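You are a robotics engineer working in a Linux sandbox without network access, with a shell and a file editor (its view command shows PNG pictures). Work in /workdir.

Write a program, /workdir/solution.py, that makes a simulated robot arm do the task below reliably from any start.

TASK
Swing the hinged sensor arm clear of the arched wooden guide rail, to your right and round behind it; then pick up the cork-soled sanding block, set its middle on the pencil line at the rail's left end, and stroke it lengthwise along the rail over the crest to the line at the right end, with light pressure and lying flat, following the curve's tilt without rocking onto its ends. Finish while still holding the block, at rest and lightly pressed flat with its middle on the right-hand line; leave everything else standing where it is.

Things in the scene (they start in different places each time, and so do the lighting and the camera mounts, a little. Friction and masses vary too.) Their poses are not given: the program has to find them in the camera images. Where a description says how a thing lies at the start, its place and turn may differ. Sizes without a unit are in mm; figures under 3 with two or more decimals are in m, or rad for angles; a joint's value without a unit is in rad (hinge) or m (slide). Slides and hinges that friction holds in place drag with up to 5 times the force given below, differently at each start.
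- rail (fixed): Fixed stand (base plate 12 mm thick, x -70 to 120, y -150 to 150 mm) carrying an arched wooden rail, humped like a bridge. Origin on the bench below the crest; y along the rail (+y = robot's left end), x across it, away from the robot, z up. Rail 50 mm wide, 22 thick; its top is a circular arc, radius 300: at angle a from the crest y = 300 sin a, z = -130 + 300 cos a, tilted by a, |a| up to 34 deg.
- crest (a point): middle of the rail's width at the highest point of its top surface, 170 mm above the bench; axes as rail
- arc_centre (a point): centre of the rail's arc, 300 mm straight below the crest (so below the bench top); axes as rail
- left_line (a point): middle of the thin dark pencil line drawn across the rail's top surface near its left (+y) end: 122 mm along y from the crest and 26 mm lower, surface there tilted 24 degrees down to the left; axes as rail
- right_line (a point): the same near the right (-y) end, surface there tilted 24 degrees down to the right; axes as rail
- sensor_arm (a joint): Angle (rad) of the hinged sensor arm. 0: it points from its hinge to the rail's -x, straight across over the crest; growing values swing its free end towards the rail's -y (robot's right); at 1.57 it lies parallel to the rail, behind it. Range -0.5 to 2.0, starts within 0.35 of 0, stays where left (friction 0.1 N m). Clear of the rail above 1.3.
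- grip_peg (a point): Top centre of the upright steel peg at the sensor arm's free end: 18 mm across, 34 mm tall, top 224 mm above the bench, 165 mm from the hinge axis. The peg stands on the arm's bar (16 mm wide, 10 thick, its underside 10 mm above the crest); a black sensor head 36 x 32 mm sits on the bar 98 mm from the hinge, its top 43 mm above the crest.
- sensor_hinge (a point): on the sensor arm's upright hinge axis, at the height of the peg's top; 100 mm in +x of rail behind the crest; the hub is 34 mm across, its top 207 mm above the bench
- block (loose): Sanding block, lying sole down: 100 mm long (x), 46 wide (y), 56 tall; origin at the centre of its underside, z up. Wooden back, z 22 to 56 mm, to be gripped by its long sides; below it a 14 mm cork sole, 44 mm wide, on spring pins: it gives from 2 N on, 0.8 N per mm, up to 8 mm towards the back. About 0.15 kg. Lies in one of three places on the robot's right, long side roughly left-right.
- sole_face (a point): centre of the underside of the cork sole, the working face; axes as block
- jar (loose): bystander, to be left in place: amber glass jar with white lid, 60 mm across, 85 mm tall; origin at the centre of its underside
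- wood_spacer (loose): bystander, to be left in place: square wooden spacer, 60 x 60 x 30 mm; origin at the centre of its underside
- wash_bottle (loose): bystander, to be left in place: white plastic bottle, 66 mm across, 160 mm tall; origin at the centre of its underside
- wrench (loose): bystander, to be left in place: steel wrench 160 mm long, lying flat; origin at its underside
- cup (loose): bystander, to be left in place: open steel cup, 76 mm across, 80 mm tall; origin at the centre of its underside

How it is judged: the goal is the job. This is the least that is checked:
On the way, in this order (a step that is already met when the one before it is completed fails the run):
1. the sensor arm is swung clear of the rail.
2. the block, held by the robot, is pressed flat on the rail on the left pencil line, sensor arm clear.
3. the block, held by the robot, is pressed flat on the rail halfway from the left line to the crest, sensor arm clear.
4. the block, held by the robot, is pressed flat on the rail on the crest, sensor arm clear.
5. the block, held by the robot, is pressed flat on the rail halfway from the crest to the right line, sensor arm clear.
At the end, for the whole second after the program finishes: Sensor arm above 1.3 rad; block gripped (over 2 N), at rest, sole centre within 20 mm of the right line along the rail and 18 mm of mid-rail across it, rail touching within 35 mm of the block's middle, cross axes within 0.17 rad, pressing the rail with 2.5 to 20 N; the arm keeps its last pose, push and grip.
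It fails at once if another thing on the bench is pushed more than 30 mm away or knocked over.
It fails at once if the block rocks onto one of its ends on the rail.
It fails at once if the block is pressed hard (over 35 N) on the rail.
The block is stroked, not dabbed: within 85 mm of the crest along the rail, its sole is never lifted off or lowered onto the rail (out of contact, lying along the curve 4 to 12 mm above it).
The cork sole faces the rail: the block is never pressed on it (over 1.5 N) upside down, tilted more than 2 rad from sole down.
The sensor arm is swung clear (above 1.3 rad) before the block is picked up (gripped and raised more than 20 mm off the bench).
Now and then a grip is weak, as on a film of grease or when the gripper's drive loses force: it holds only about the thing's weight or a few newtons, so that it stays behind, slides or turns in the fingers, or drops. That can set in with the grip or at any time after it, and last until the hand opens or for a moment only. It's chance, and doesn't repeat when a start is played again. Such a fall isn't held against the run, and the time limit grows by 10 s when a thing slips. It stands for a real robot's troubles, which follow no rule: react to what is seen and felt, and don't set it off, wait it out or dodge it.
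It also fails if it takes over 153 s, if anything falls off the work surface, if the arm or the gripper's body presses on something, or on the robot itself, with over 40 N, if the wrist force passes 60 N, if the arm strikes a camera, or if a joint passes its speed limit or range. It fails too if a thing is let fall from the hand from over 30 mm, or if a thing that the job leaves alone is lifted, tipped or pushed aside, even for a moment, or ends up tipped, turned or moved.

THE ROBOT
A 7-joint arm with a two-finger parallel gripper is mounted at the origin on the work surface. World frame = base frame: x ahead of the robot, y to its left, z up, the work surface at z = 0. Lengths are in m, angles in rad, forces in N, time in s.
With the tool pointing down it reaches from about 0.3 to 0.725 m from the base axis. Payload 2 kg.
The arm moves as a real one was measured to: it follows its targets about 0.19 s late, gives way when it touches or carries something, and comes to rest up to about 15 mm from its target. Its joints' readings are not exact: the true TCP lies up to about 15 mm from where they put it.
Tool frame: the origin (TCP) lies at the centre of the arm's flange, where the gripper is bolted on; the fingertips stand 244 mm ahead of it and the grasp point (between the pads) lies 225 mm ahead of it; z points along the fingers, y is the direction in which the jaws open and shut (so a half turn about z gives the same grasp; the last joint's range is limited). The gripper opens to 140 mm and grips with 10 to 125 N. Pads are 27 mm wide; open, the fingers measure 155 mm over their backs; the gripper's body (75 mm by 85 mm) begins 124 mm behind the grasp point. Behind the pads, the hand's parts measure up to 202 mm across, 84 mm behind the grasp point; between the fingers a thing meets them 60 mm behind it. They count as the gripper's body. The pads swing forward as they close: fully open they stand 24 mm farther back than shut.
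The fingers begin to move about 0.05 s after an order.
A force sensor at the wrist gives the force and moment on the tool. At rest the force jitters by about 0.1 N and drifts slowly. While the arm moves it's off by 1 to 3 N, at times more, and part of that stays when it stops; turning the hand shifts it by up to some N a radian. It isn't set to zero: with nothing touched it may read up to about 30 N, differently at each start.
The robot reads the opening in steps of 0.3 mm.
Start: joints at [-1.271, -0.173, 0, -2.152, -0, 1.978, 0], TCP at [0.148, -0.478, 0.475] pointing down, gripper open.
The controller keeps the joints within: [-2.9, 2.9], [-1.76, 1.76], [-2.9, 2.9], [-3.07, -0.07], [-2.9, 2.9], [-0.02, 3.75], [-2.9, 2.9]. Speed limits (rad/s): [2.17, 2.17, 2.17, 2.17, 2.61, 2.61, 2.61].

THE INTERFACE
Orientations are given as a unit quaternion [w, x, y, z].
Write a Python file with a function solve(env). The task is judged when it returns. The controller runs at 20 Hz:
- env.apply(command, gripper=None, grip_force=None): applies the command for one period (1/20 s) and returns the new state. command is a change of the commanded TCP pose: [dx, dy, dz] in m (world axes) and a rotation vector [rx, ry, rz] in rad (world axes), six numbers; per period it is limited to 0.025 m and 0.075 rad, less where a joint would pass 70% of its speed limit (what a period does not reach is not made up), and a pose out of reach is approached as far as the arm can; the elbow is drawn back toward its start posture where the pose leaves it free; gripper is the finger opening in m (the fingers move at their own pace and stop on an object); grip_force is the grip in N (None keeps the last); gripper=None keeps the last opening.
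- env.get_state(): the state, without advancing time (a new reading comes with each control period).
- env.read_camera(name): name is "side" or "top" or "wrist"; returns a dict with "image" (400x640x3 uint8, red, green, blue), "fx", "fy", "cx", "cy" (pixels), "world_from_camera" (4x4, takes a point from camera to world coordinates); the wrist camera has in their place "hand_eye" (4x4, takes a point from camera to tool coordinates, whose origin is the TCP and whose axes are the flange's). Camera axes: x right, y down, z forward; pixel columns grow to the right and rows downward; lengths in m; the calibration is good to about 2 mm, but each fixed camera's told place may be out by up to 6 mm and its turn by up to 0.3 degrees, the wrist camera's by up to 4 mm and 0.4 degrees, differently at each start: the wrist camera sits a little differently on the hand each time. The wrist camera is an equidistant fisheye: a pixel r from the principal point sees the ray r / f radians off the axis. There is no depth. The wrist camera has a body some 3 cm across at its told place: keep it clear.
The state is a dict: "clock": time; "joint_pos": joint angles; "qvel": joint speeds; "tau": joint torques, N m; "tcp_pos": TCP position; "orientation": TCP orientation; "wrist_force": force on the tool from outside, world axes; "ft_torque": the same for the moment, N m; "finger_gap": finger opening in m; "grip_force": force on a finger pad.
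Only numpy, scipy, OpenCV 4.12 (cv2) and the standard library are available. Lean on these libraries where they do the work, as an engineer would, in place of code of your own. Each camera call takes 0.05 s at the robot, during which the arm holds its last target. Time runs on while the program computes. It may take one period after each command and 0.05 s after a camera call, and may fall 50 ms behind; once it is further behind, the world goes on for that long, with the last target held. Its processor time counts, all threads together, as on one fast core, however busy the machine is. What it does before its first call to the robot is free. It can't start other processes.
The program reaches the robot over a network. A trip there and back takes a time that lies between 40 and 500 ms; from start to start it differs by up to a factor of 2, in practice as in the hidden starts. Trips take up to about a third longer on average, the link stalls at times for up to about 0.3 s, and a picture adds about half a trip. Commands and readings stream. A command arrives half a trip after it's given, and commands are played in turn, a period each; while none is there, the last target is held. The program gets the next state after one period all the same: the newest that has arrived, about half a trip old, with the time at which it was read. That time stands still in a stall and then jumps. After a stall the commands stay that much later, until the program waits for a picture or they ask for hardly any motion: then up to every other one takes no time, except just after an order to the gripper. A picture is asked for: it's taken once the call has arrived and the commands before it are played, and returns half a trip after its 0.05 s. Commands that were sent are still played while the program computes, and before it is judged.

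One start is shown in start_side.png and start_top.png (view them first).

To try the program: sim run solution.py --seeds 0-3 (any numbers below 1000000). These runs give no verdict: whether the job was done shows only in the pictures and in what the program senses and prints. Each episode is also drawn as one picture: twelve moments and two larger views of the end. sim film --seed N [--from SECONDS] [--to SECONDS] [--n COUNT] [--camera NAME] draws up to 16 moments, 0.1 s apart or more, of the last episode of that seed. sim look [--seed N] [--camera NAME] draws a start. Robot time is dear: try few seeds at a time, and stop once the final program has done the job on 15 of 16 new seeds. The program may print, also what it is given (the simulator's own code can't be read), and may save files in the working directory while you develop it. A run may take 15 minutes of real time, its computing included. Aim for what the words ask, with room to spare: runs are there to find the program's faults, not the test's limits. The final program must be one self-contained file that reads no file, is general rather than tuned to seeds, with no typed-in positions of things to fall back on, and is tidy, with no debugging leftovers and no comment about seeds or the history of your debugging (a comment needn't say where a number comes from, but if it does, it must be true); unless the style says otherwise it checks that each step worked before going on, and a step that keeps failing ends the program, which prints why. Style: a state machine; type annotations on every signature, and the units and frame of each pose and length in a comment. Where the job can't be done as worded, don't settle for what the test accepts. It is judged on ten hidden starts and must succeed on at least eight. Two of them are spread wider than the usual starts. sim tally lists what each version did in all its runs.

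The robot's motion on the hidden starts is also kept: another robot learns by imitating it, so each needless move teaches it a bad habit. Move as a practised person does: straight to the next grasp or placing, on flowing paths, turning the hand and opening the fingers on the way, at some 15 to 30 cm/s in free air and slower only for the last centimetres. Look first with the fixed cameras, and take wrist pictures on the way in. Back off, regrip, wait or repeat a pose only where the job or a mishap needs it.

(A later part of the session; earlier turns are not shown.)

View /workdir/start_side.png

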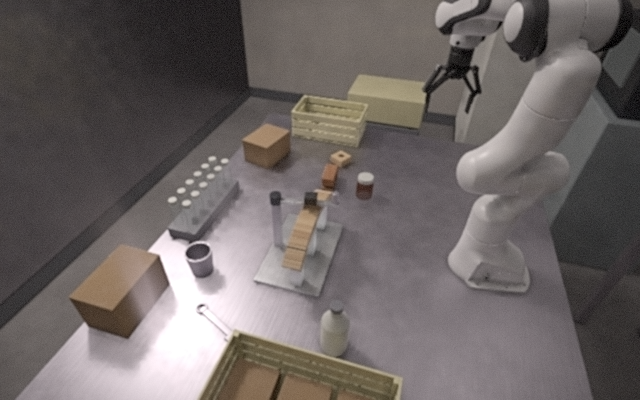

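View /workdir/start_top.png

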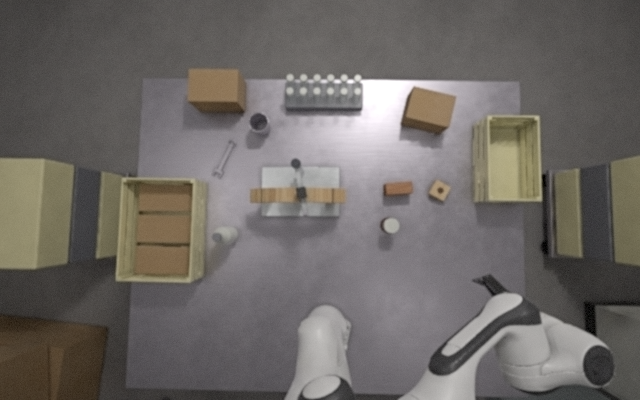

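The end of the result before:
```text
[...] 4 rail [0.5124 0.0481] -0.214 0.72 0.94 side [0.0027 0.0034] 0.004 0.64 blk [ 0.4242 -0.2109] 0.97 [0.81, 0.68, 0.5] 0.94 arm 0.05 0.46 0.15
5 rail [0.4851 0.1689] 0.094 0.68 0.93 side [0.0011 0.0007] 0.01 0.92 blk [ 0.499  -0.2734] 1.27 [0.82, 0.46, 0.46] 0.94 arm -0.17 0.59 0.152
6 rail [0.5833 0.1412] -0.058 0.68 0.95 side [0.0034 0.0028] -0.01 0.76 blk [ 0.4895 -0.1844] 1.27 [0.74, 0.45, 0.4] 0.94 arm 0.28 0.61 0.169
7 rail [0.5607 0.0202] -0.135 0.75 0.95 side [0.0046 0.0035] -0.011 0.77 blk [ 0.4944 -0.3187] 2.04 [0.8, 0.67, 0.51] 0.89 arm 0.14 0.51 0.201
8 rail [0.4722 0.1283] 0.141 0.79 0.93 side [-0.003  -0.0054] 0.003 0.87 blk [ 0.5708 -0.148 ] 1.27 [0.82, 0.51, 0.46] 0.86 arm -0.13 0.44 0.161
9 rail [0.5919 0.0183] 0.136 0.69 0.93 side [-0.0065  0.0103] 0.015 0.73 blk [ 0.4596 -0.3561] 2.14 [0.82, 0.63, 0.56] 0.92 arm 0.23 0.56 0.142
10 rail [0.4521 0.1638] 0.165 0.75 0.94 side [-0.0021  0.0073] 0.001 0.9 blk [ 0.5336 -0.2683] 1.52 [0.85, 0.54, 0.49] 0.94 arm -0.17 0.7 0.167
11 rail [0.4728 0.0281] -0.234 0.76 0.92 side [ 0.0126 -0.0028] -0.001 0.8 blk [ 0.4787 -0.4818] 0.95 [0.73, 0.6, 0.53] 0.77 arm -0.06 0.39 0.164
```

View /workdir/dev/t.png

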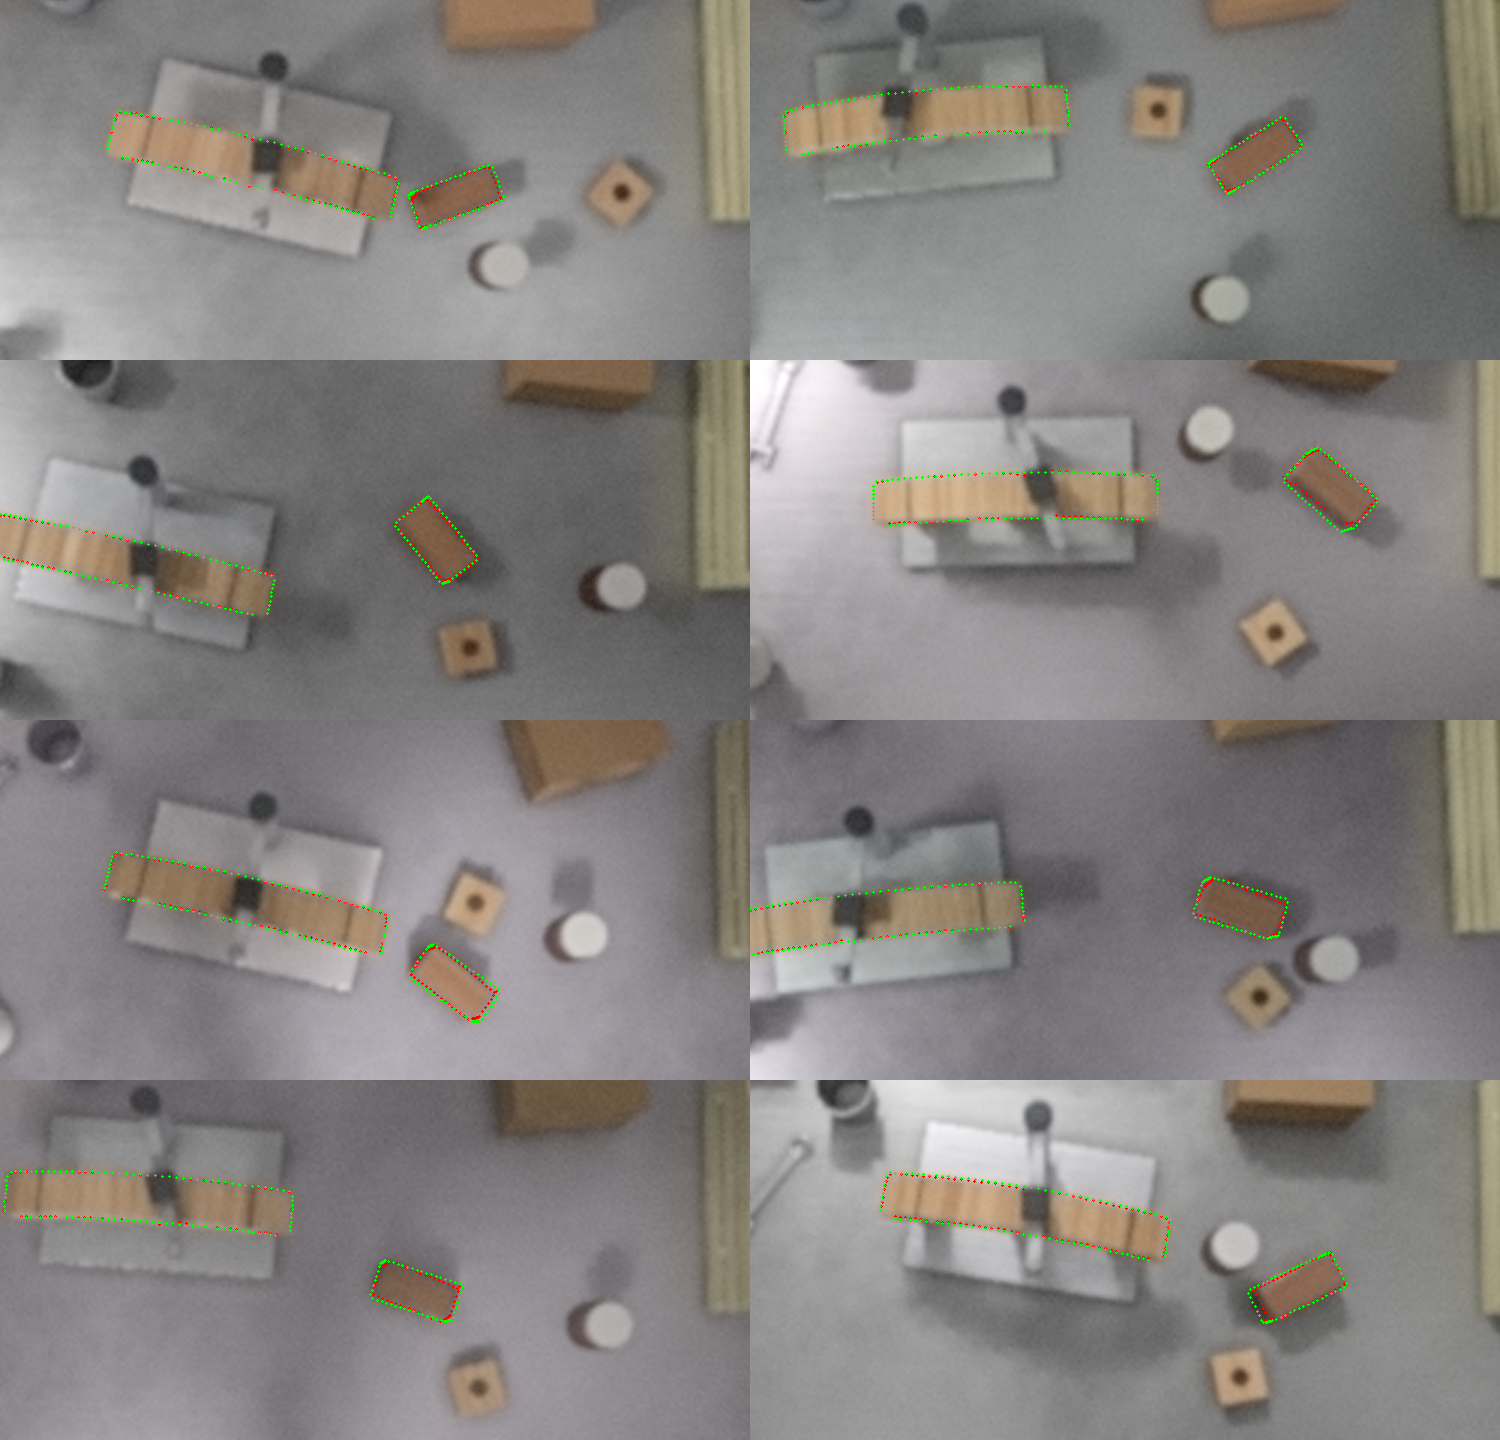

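```bash
cd /workdir/dev; cat vis.py > p1.py; cat >> p1.py <<'E'
import pickle
def down(yaw): return (Rotation.from_rotvec([0,0,yaw])*Rotation.from_rotvec([np.pi,0,0]))
def tcp(s):
    T=np.eye(4);T[:3,:3]=Rotation.from_quat(s['orientation'],scalar_first=True).as_matrix();T[:3,3]=s['tcp_pos'];return T
def solve(env):
    cv2.setNumThreads(1)
    log=[];shots=[]
    s=env.get_state(); C=tcp(s)
    top=env.read_camera('top');v=View(top)
    (xy,y,sc),=find_bar(v,.15,.33,.05,np.arange(-.6,.61,.06)+np.pi/2,(.25,-.4),(.8,.4),.006)
    R,q=fit(v,RAIL,pose((*xy,0),(0,0,y-np.pi/2)),(.02,.02,0,0,0,.1),(4,2))
    c=find_bar(v,.04,.105,.048,np.arange(0,np.pi,np.pi/18),(.2,-.65),(.8,-.05),.005,3)
    B,qb=fit(v,BLOCK,pose((*c[0][0],0),(0,0,c[0][1])),(.02,.02,0,0,0,.2),(3,2))
    th,dk=arm_angle(v,R,np.arange(-.5,2,.01))
    def step(T,g=None):
        nonlocal C
        s=env.apply(np.r_[T[:3,3]-C[:3,3],Rotation.from_matrix(T[:3,:3]@C[:3,:3].T).as_rotvec()],gripper=g)
        C=T.copy();log.append((C,s));return s
    def go(p,r,dur,g=None,hold=20):
        T0=C.copy();rv=Rotation.from_matrix(r.as_matrix()@T0[:3,:3].T).as_rotvec()
        n=int(dur*20)
        for i in range(1,n+1):
            u=i/n;u=u*u*(3-2*u)
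            T=np.eye(4);T[:3,3]=T0[:3,3]+u*(np.array(p)-T0[:3,3]);T[:3,:3]=Rotation.from_rotvec(u*rv).as_matrix()@T0[:3,:3]
            step(T,g)
        for i in range(hold): step(C)
    def snap():
        a=env.get_state();w=env.read_camera('wrist');shots.append((w,a,env.get_state()))
    peg=place(R,[.1-.165*math.cos(th),-.165*math.sin(th),.224])
    go(peg+[0,0,.244+.06],down(-2.6),3,.06);snap()
    go(peg+[0,0,.244+.06],down(-1.57),1.5,.06);snap()
    by=(yaw_of(B)%np.pi)-np.pi
    go(B[:3,3]+[0,0,.244+.26],down(by),2,.08,0)
    go(B[:3,3]+[0,0,.244+.12],down(by),1.2,.08);snap()
    go(B[:3,3]+[0,0,.244+.30],down(by),1.2,.0,0)
    go([.36,0,.244+.28],down(-1.57),2,0,0)
    go([.36,0,.244+.04],down(-1.57),2,0);snap()
    f0=log[-1][1]['wrist_force'][2]
    for i in range(140):
        T=C.copy();T[2,3]-=.0006
        s=step(T)
        if s['wrist_force'][2]-f0>14:break
    for i in range(20):step(C)
    for i in range(60):
        T=C.copy();T[2,3]+=.0006;step(T)
    pickle.dump(dict(log=log,shots=shots,top=top,R=R,B=B,th=th),open('/workdir/dev/data/p1_%d.pkl'%int(R[0,3]*1000),'wb'))
E
cd ..; sim run dev/p1.py --seeds 0-1; ls dev/data
cat > dev/plot.py <<'E'
import numpy as np,cv2
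COL=[(0,0,220),(0,160,0),(220,0,0),(0,140,200),(160,0,160),(120,120,0),(0,0,0)]
def plot(t,panels,fn,W=1600,H=190,marks=()):
    ims=[]
    t=np.array(t)
    for name,Y in panels:
        Y=np.array(Y,float).reshape(len(t),-1);im=np.full((H,W,3),255,np.uint8)
        lo,hi=np.nanmin(Y),np.nanmax(Y);hi+=1e-9
        X=lambda a:60+(a-t[0])/(t[-1]-t[0])*(W-70); f=lambda a:H-12-(a-lo)/(hi-lo)*(H-24)
        st=10**np.floor(np.log10((hi-lo)/2)); st*=1 if (hi-lo)/st<8 else 2 if (hi-lo)/st<14 else 5
        for v in np.arange(np.ceil(lo/st),hi/st)*st:
            cv2.line(im,(60,int(f(v))),(W,int(f(v))),(215,)*3);cv2.putText(im,'%.4g'%v,(2,int(f(v))+4),0,.4,(0,0,0))
        for v in range(int(t[0])+1,int(t[-1])+1):
            cv2.line(im,(int(X(v)),0),(int(X(v)),H),(225,)*3);cv2.putText(im,str(v),(int(X(v)),H-2),0,.35,(0,0,0))
        for tm,nm in marks:
            cv2.line(im,(int(X(tm)),0),(int(X(tm)),H),(120,120,255));cv2.putText(im,nm,(int(X(tm)),26),0,.35,(0,0,150))
        for k in range(Y.shape[1]):
            ok=np.isfinite(Y[:,k])
            cv2.polylines(im,[np.c_[X(t),f(Y[:,k])][ok].astype(np.int32)],False,COL[k%7],1,cv2.LINE_AA)
        cv2.putText(im,name,(70,14),0,.5,(0,0,0));ims.append(im)
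    cv2.imwrite(fn,np.vstack(ims))
E
```

```text
seed 0: ran (30.93 s)
  peaks (forces smoothed over 0.04 s; joint_speed as a share of its limit): {'wrist_N': 23.52, 'joint_speed': 0.45}
seed 1: ran (31.17 s)
  peaks (forces smoothed over 0.04 s; joint_speed as a share of its limit): {'wrist_N': 24.25, 'joint_speed': 0.53}
seed 0 drawn, picture: /workdir/pics/film_14_0.png
seed 1 drawn, picture: /workdir/pics/film_14_1.png
2 run
p1_532.pkl
p1_585.pkl
s0.pkl
s1.pkl
s10.pkl
s11.pkl
s2.pkl
s3.pkl
s4.pkl
s5.pkl
s6.pkl
s7.pkl
s8.pkl
s9.pkl
```

```bash
cd /workdir/dev; cat > a1.py <<'E'
from p1 import *
from plot import plot
np.set_printoptions(precision=4,suppress=True,linewidth=150)
ims=[]
for j,f in enumerate(('532','585')):
    d=pickle.load(open(f'data/p1_{f}.pkl','rb'));L=d['log']
    t=[s['clock'] for C,s in L]
    plot(t,[('cmd+pos',[np.r_[C[:3,3],s['tcp_pos']] for C,s in L]),('err mm',np.clip([1e3*(s['tcp_pos']-C[:3,3]) for C,s in L],-25,25)),
     ('rot err',np.clip([Rotation.from_matrix(tcp(s)[:3,:3]@C[:3,:3].T).as_rotvec() for C,s in L],-.08,.08)),
     ('F',[s['wrist_force']-L[0][1]['wrist_force'] for C,s in L]),('M',[s['ft_torque']-L[0][1]['ft_torque'] for C,s in L]),('q',[s['joint_pos'] for C,s in L]),('dt',np.clip(np.diff(t,prepend=t[0]),0,.3)),('gap',[s['finger_gap'] for C,s in L])],f'pl{j}.png')
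    row=[]
    for k,(w,a,b) in enumerate(d['shots']):
        v=View(w,tcp(b));g={}
        if k<2: T,q=fit(v,RAIL,d['R'],(.02,.02,.02,.01,.01,.05),(25,10,4,2),dbg=g);print('rail',(T-d['R'])[:3,3],Rotation.from_matrix(T[:3,:3]@d['R'][:3,:3].T).as_rotvec(),q,arm_angle(v,T,np.arange(-.5,.6,.01)),d['th'],a['clock'],b['clock'])
        if k==2: T,q=fit(v,BLOCK,d['B'],(.02,.02,.02,0,0,.1),(20,10,4,2),dbg=g);print('blk',(T-d['B'])[:3,3],q)
        if k<3: row.append(cv2.resize(draw(v,[g],None,2),None,fx=.75,fy=.75,interpolation=cv2.INTER_AREA))
    ims.append(np.vstack(row))
cv2.imwrite('t.png',np.hstack(ims))
E
python3 a1.py
```

View /workdir/dev/t.png

View /workdir/dev/pl0.png

```text
rail [ 0.0013  0.0063 -0.0463] [-0.0002 -0.0001 -0.0054] 0.5471698113207547 (np.float64(0.4000000000000008), np.float32(0.40356374)) 0.1900000000000006 4.4667 5.1667
rail [ 0.0036 -0.0163  0.001 ] [-0.0256 -0.0045 -0.0021] 0.6981132075471698 (np.float64(0.20000000000000062), np.float32(0.64064664)) 0.1900000000000006 7.6667 8.35
blk [ 0.0001 -0.015  -0.0084] 1.0
rail [ 0.0122 -0.0173  0.0043] [-0.0145 -0.0136 -0.0052] 0.9339622641509434 (np.float64(-0.23999999999999977), np.float32(0.50004804)) -0.21999999999999975 4.5 5.2833
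rail [ 0.0134 -0.0211  0.0019] [-0.0243 -0.0175 -0.0052] 0.5471698113207547 (np.float64(0.2800000000000007), np.float32(0.704198)) -0.21999999999999975 7.7917 8.5167
blk [ 0.0052 -0.0266 -0.0088] 0.78125
```

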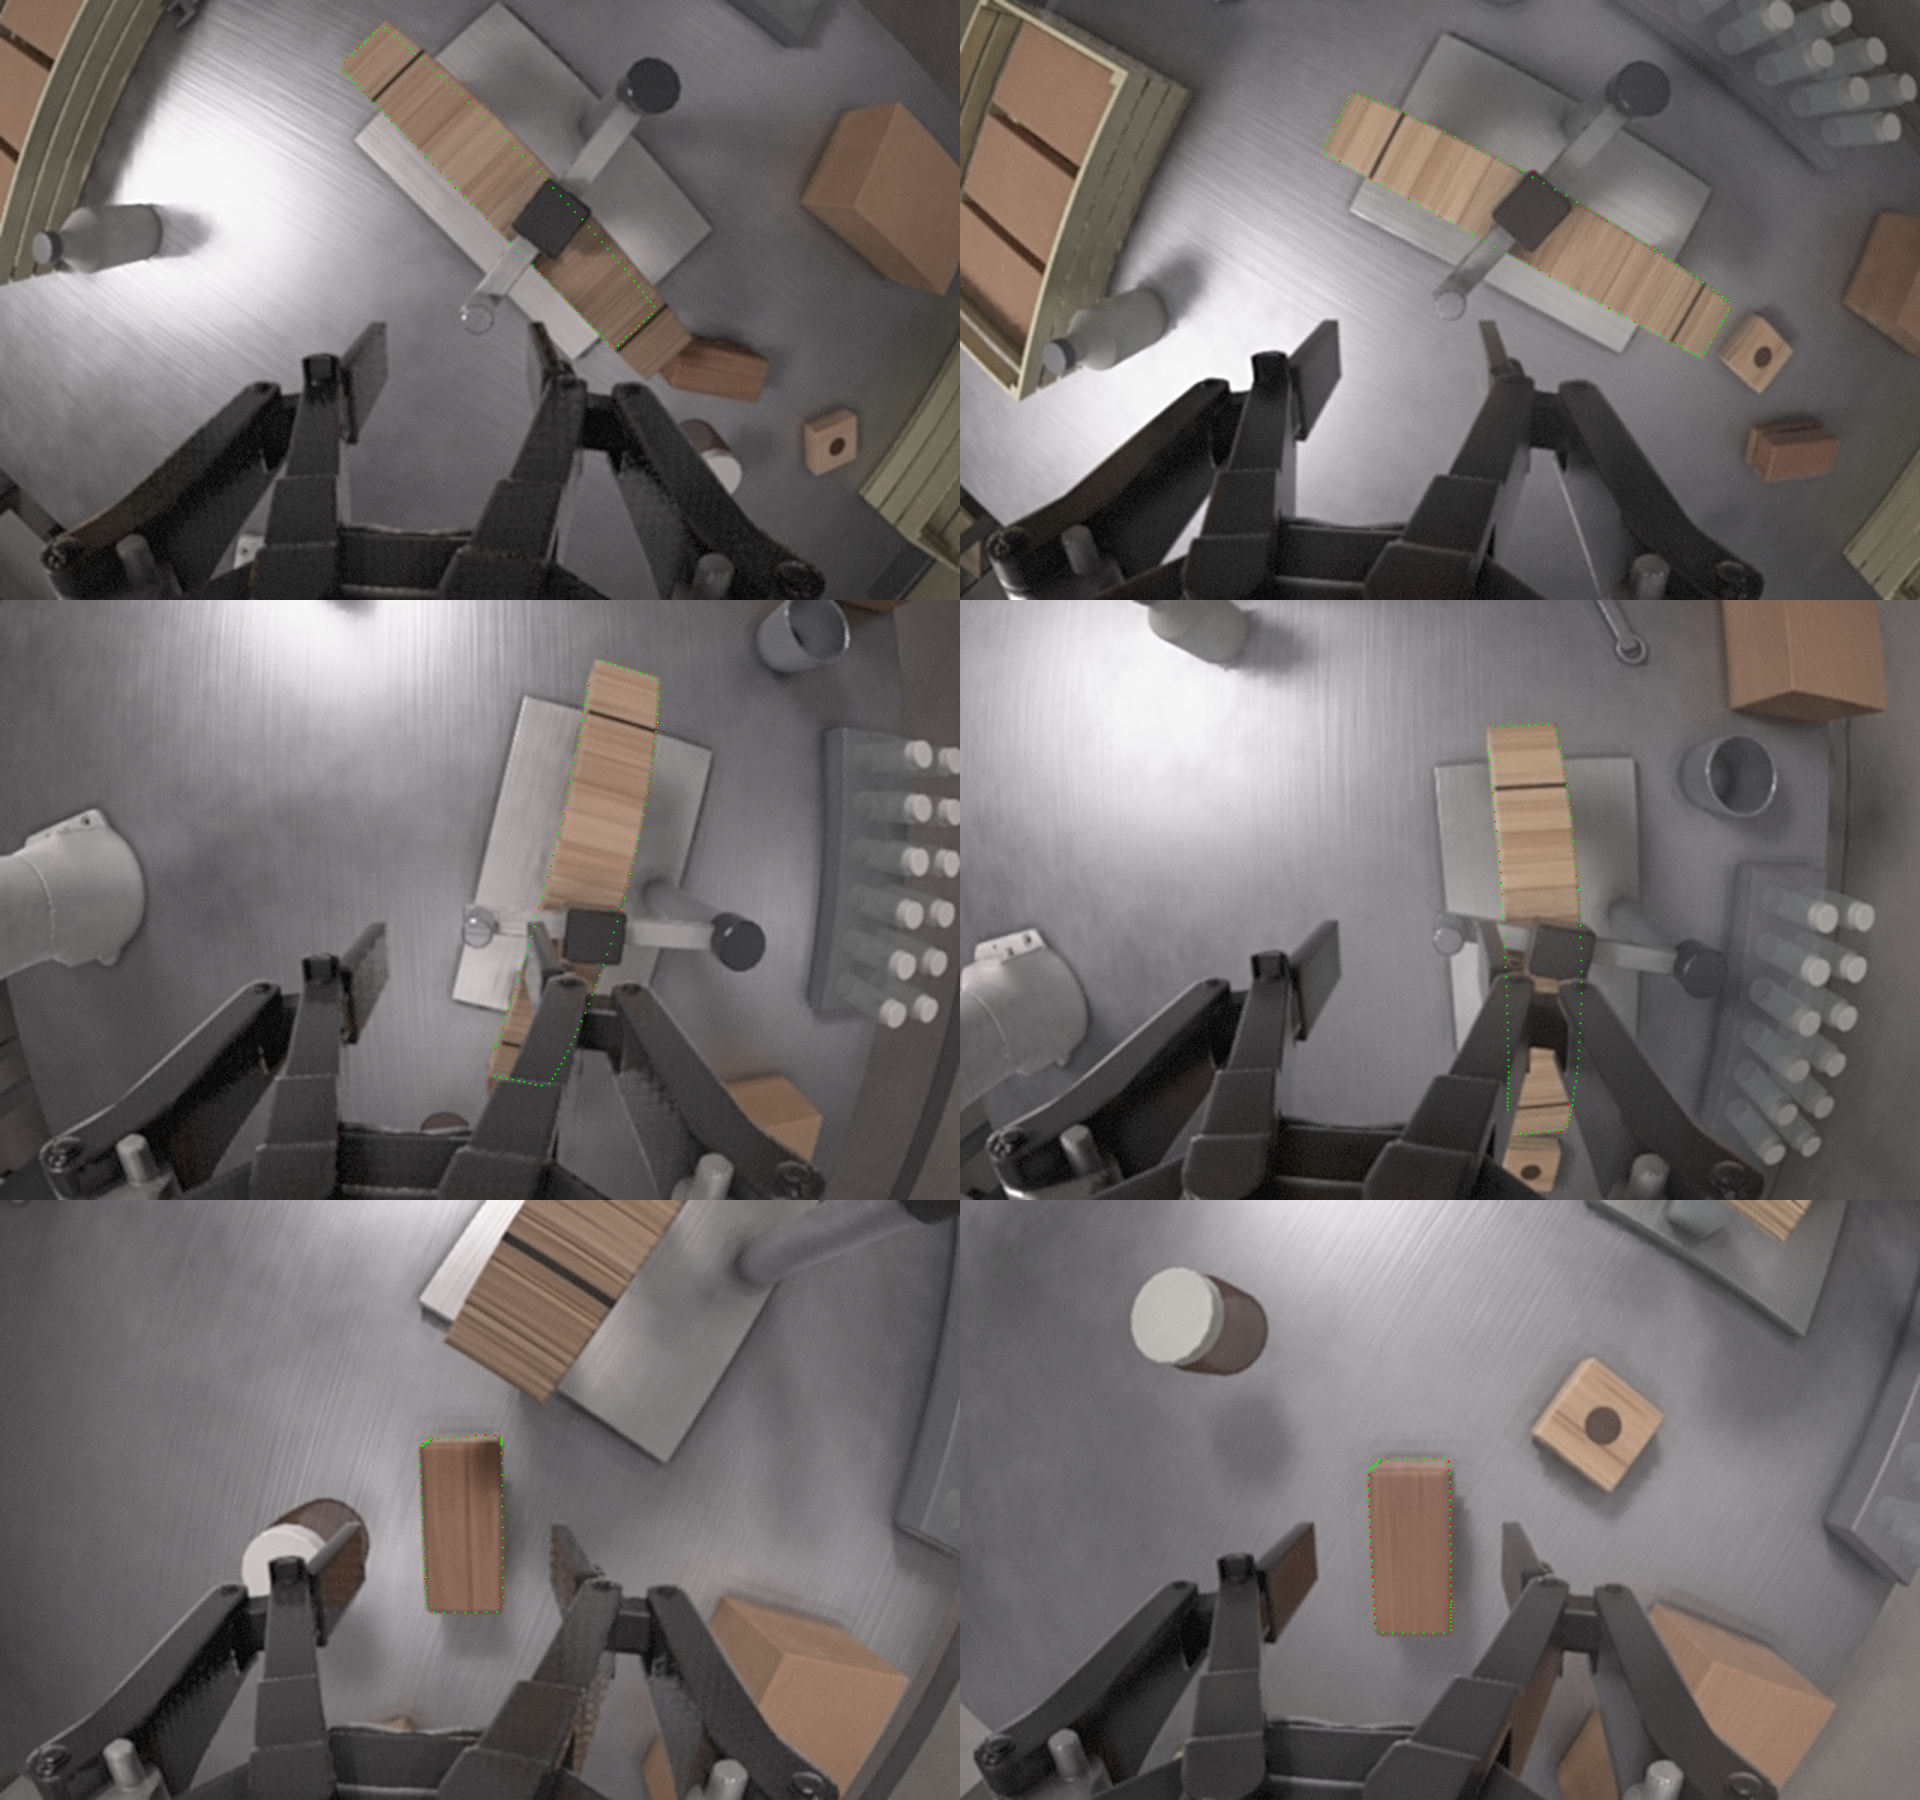

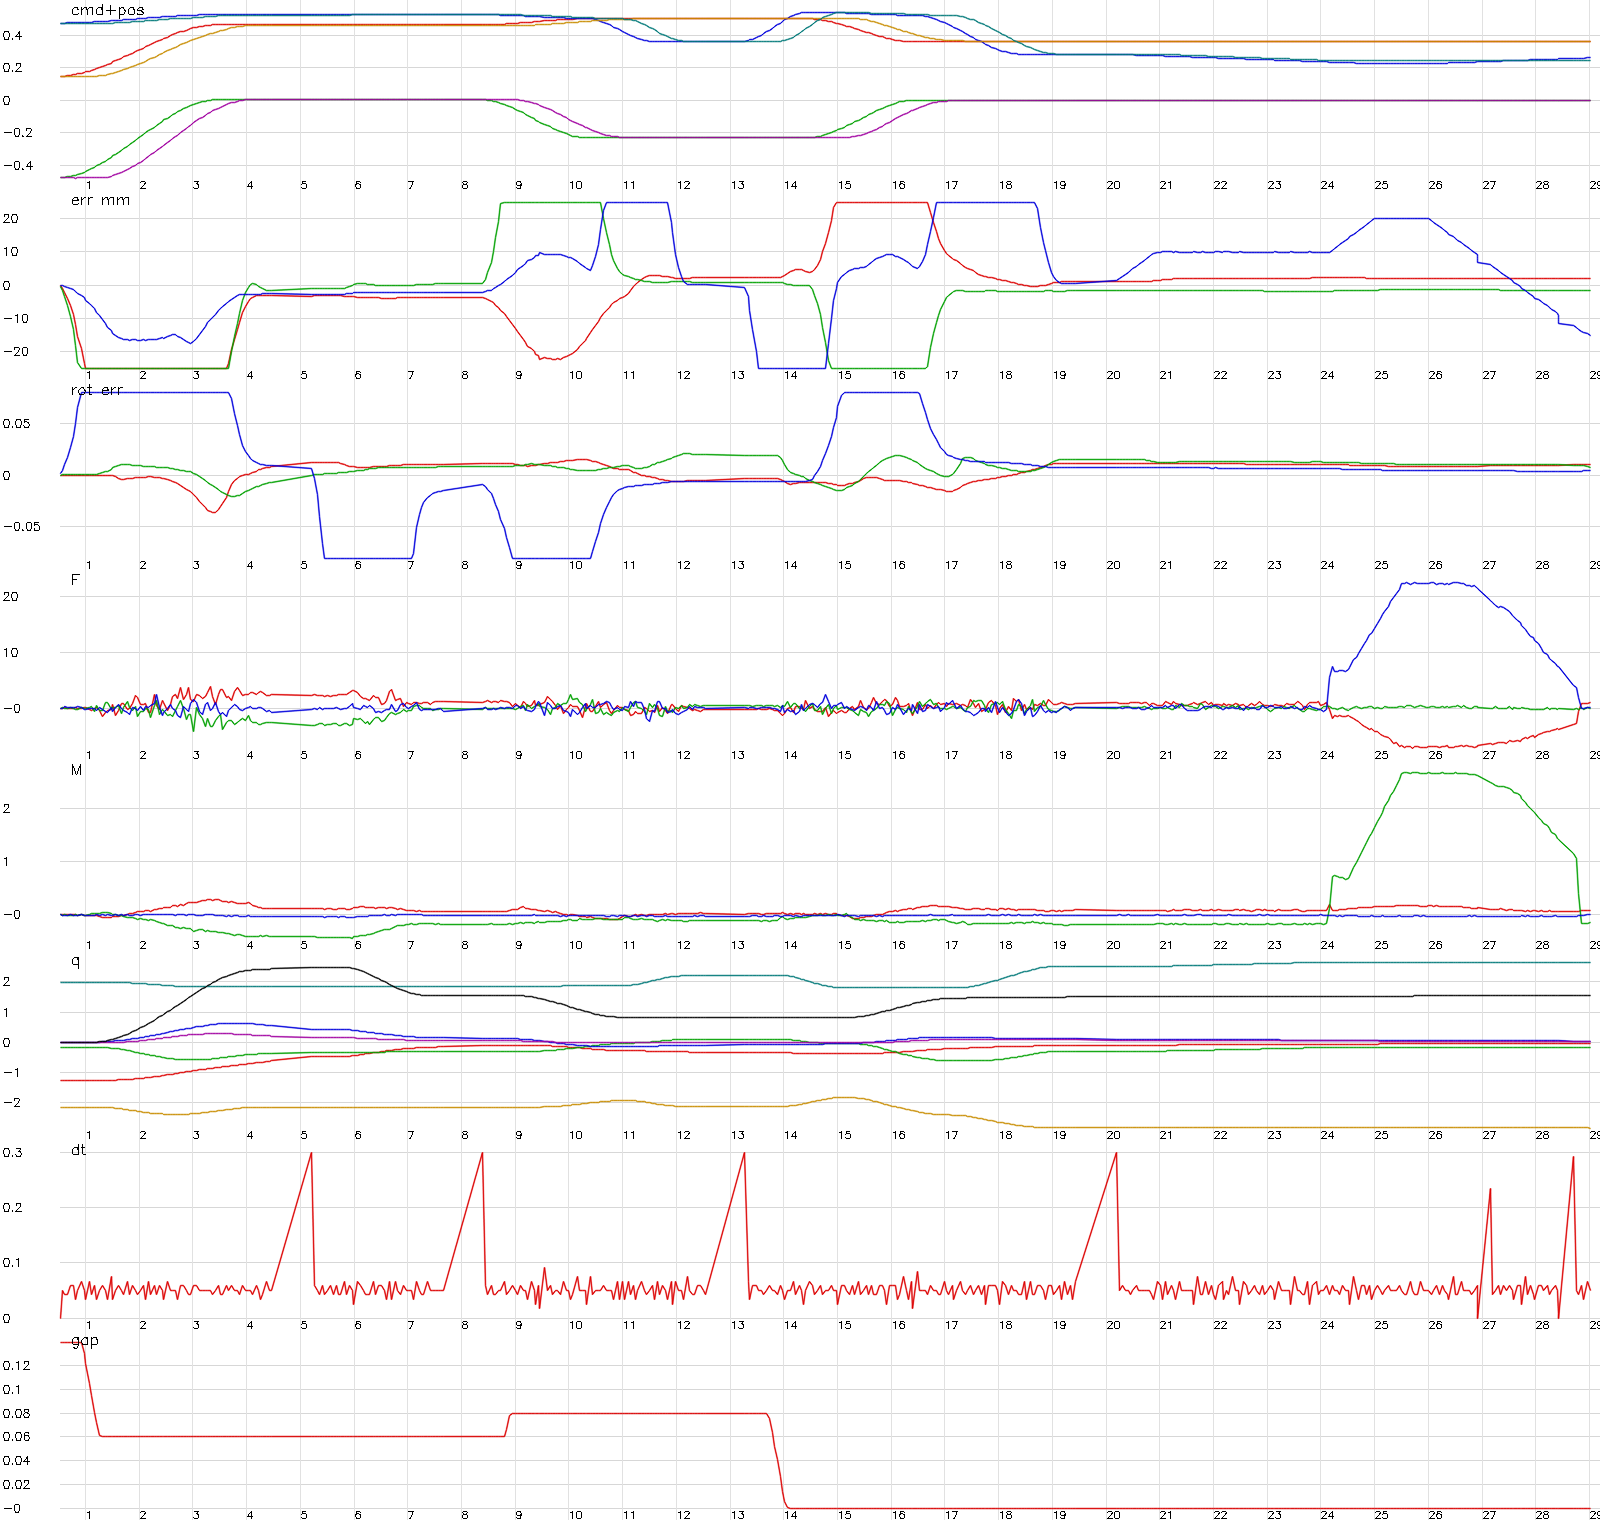

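```bash
cd /workdir/dev; cat > a2.py <<'E'
from p1 import *
np.set_printoptions(precision=4,suppress=True,linewidth=150)
ims=[]
for j,f in enumerate(('532','585')):
    d=pickle.load(open(f'data/p1_{f}.pkl','rb'));L=d['log']
    tip=lambda T:place(T,[0,0,.235])
    for k in (65,70,75,79,129,185,193,200,205,212,315,325,335):
        C,s=L[k];print(k,round(s['clock'],2),1e3*(tip(tcp(s))-tip(C)),Rotation.from_matrix(tcp(s)[:3,:3]@C[:3,:3].T).as_rotvec())
    F=np.array([s['wrist_force'] for C,s in L]);k=np.argmax(F[:,2]-F[340,2]>4);print('contact',L[k][1]['tcp_pos'],L[k+8][1]['tcp_pos'])
    R=np.array([tcp(s)[:3,:3] for C,s in L[:k-3]])
    A=np.concatenate([np.tile(np.eye(3),(len(R),1,1)),R],2).reshape(-1,6)
    x=np.linalg.lstsq(np.r_[A,np.eye(6)[3:]*.3],np.r_[F[:k-3].ravel(),0,0,0],rcond=None)[0];print(x,(A@x-F[:k-3].ravel()).std(),F[:k-3].std(0))
    w=d['shots'][2][0]['image'];ims.append(cv2.resize(w[140:300,250:350,::-1],None,fx=6,fy=6,interpolation=cv2.INTER_CUBIC))
    w=d['shots'][0][0]['image'];ims.append(cv2.resize(w[150:310,460:600,::-1],None,fx=6,fy=6,interpolation=cv2.INTER_CUBIC)) if j else 0
cv2.imwrite('t.png',np.hstack(ims))
E
python3 a2.py
```

View /workdir/dev/t.png

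```text
65 3.77 [-11.3785 -16.6109  -3.678 ] [-0.0055 -0.0207  0.0596]
70 4.03 [-1.6099 -0.369  -2.8224] [ 0.0009 -0.0148  0.0186]
75 4.26 [-0.7036  0.6001 -2.7119] [ 0.0054 -0.0101  0.0105]
79 4.47 [-1.4714  0.1667 -2.66  ] [ 0.008 -0.007  0.009]
129 7.67 [-5.6176  2.8061 -2.1384] [ 0.0104  0.0078 -0.015 ]
185 11.14 [-3.6977  3.1487 96.9352] [ 0.004   0.0084 -0.0111]
193 11.55 [ 0.5713  0.2527 75.5438] [-0.0024  0.0097 -0.0087]
200 11.9 [-1.531  -0.4442 18.879 ] [-0.0059  0.0161 -0.0066]
205 12.12 [-2.8036 -0.3497  1.2501] [-0.0058  0.0204 -0.0061]
212 12.5 [-2.4222 -0.3977  0.1356] [-0.0051  0.0195 -0.0062]
315 18.33 [-0.5157 -1.6947 76.0441] [0.0009 0.0039 0.0111]
325 18.83 [-1.8629  0.1441 12.9343] [0.0083 0.0074 0.008 ]
335 19.33 [-2.5799  0.8896  0.5496] [0.0113 0.0149 0.007 ]
contact [ 0.3622 -0.0019  0.2459] [ 0.3622 -0.0017  0.2459]
[  6.6041  10.9693 -22.4275  -2.8117  -1.4216   1.1591] 0.6118010139948571 [1.0085 1.0836 0.5831]
65 3.81 [-25.7241 -31.537   -3.0344] [-0.0173 -0.0073  0.071 ]
70 4.05 [-9.4769 -7.3367 -2.5219] [-0.0051 -0.0031  0.0218]
75 4.3 [-2.9674 -2.0493 -3.2129] [0.0096 0.0014 0.0092]
79 4.5 [-2.063  -1.7976 -3.123 ] [0.0119 0.0017 0.0079]
129 7.79 [-3.4712  0.8447 -1.7373] [ 0.0097  0.0021 -0.0162]
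185 11.32 [-1.4693  1.2229 98.0724] [-0.0031 -0.0054 -0.0131]
193 11.73 [ 0.8957  0.9499 88.1622] [ 0.0002  0.0067 -0.0105]
200 12.1 [-0.2063  1.0587 24.9028] [ 0.0006  0.0125 -0.0099]
205 12.34 [-1.5634  1.6003  2.2669] [ 0.002   0.0159 -0.0097]
212 12.7 [-1.2734  1.8108  0.1333] [ 0.0032  0.015  -0.0097]
315 18.63 [-0.3968 -1.1233 80.2425] [0.0029 0.0037 0.0102]
325 19.12 [-1.7446  0.4442 15.7762] [0.0094 0.0063 0.0073]
335 19.63 [-2.5743  0.8996  0.5571] [0.0115 0.0148 0.0069]
contact [ 0.3621 -0.0019  0.2459] [ 0.3622 -0.0017  0.2459]
[  1.1348 -11.4412  -8.9432   2.0285  -0.493   -2.9347] 0.700096777465948 [1.0843 0.6826 0.7887]
```

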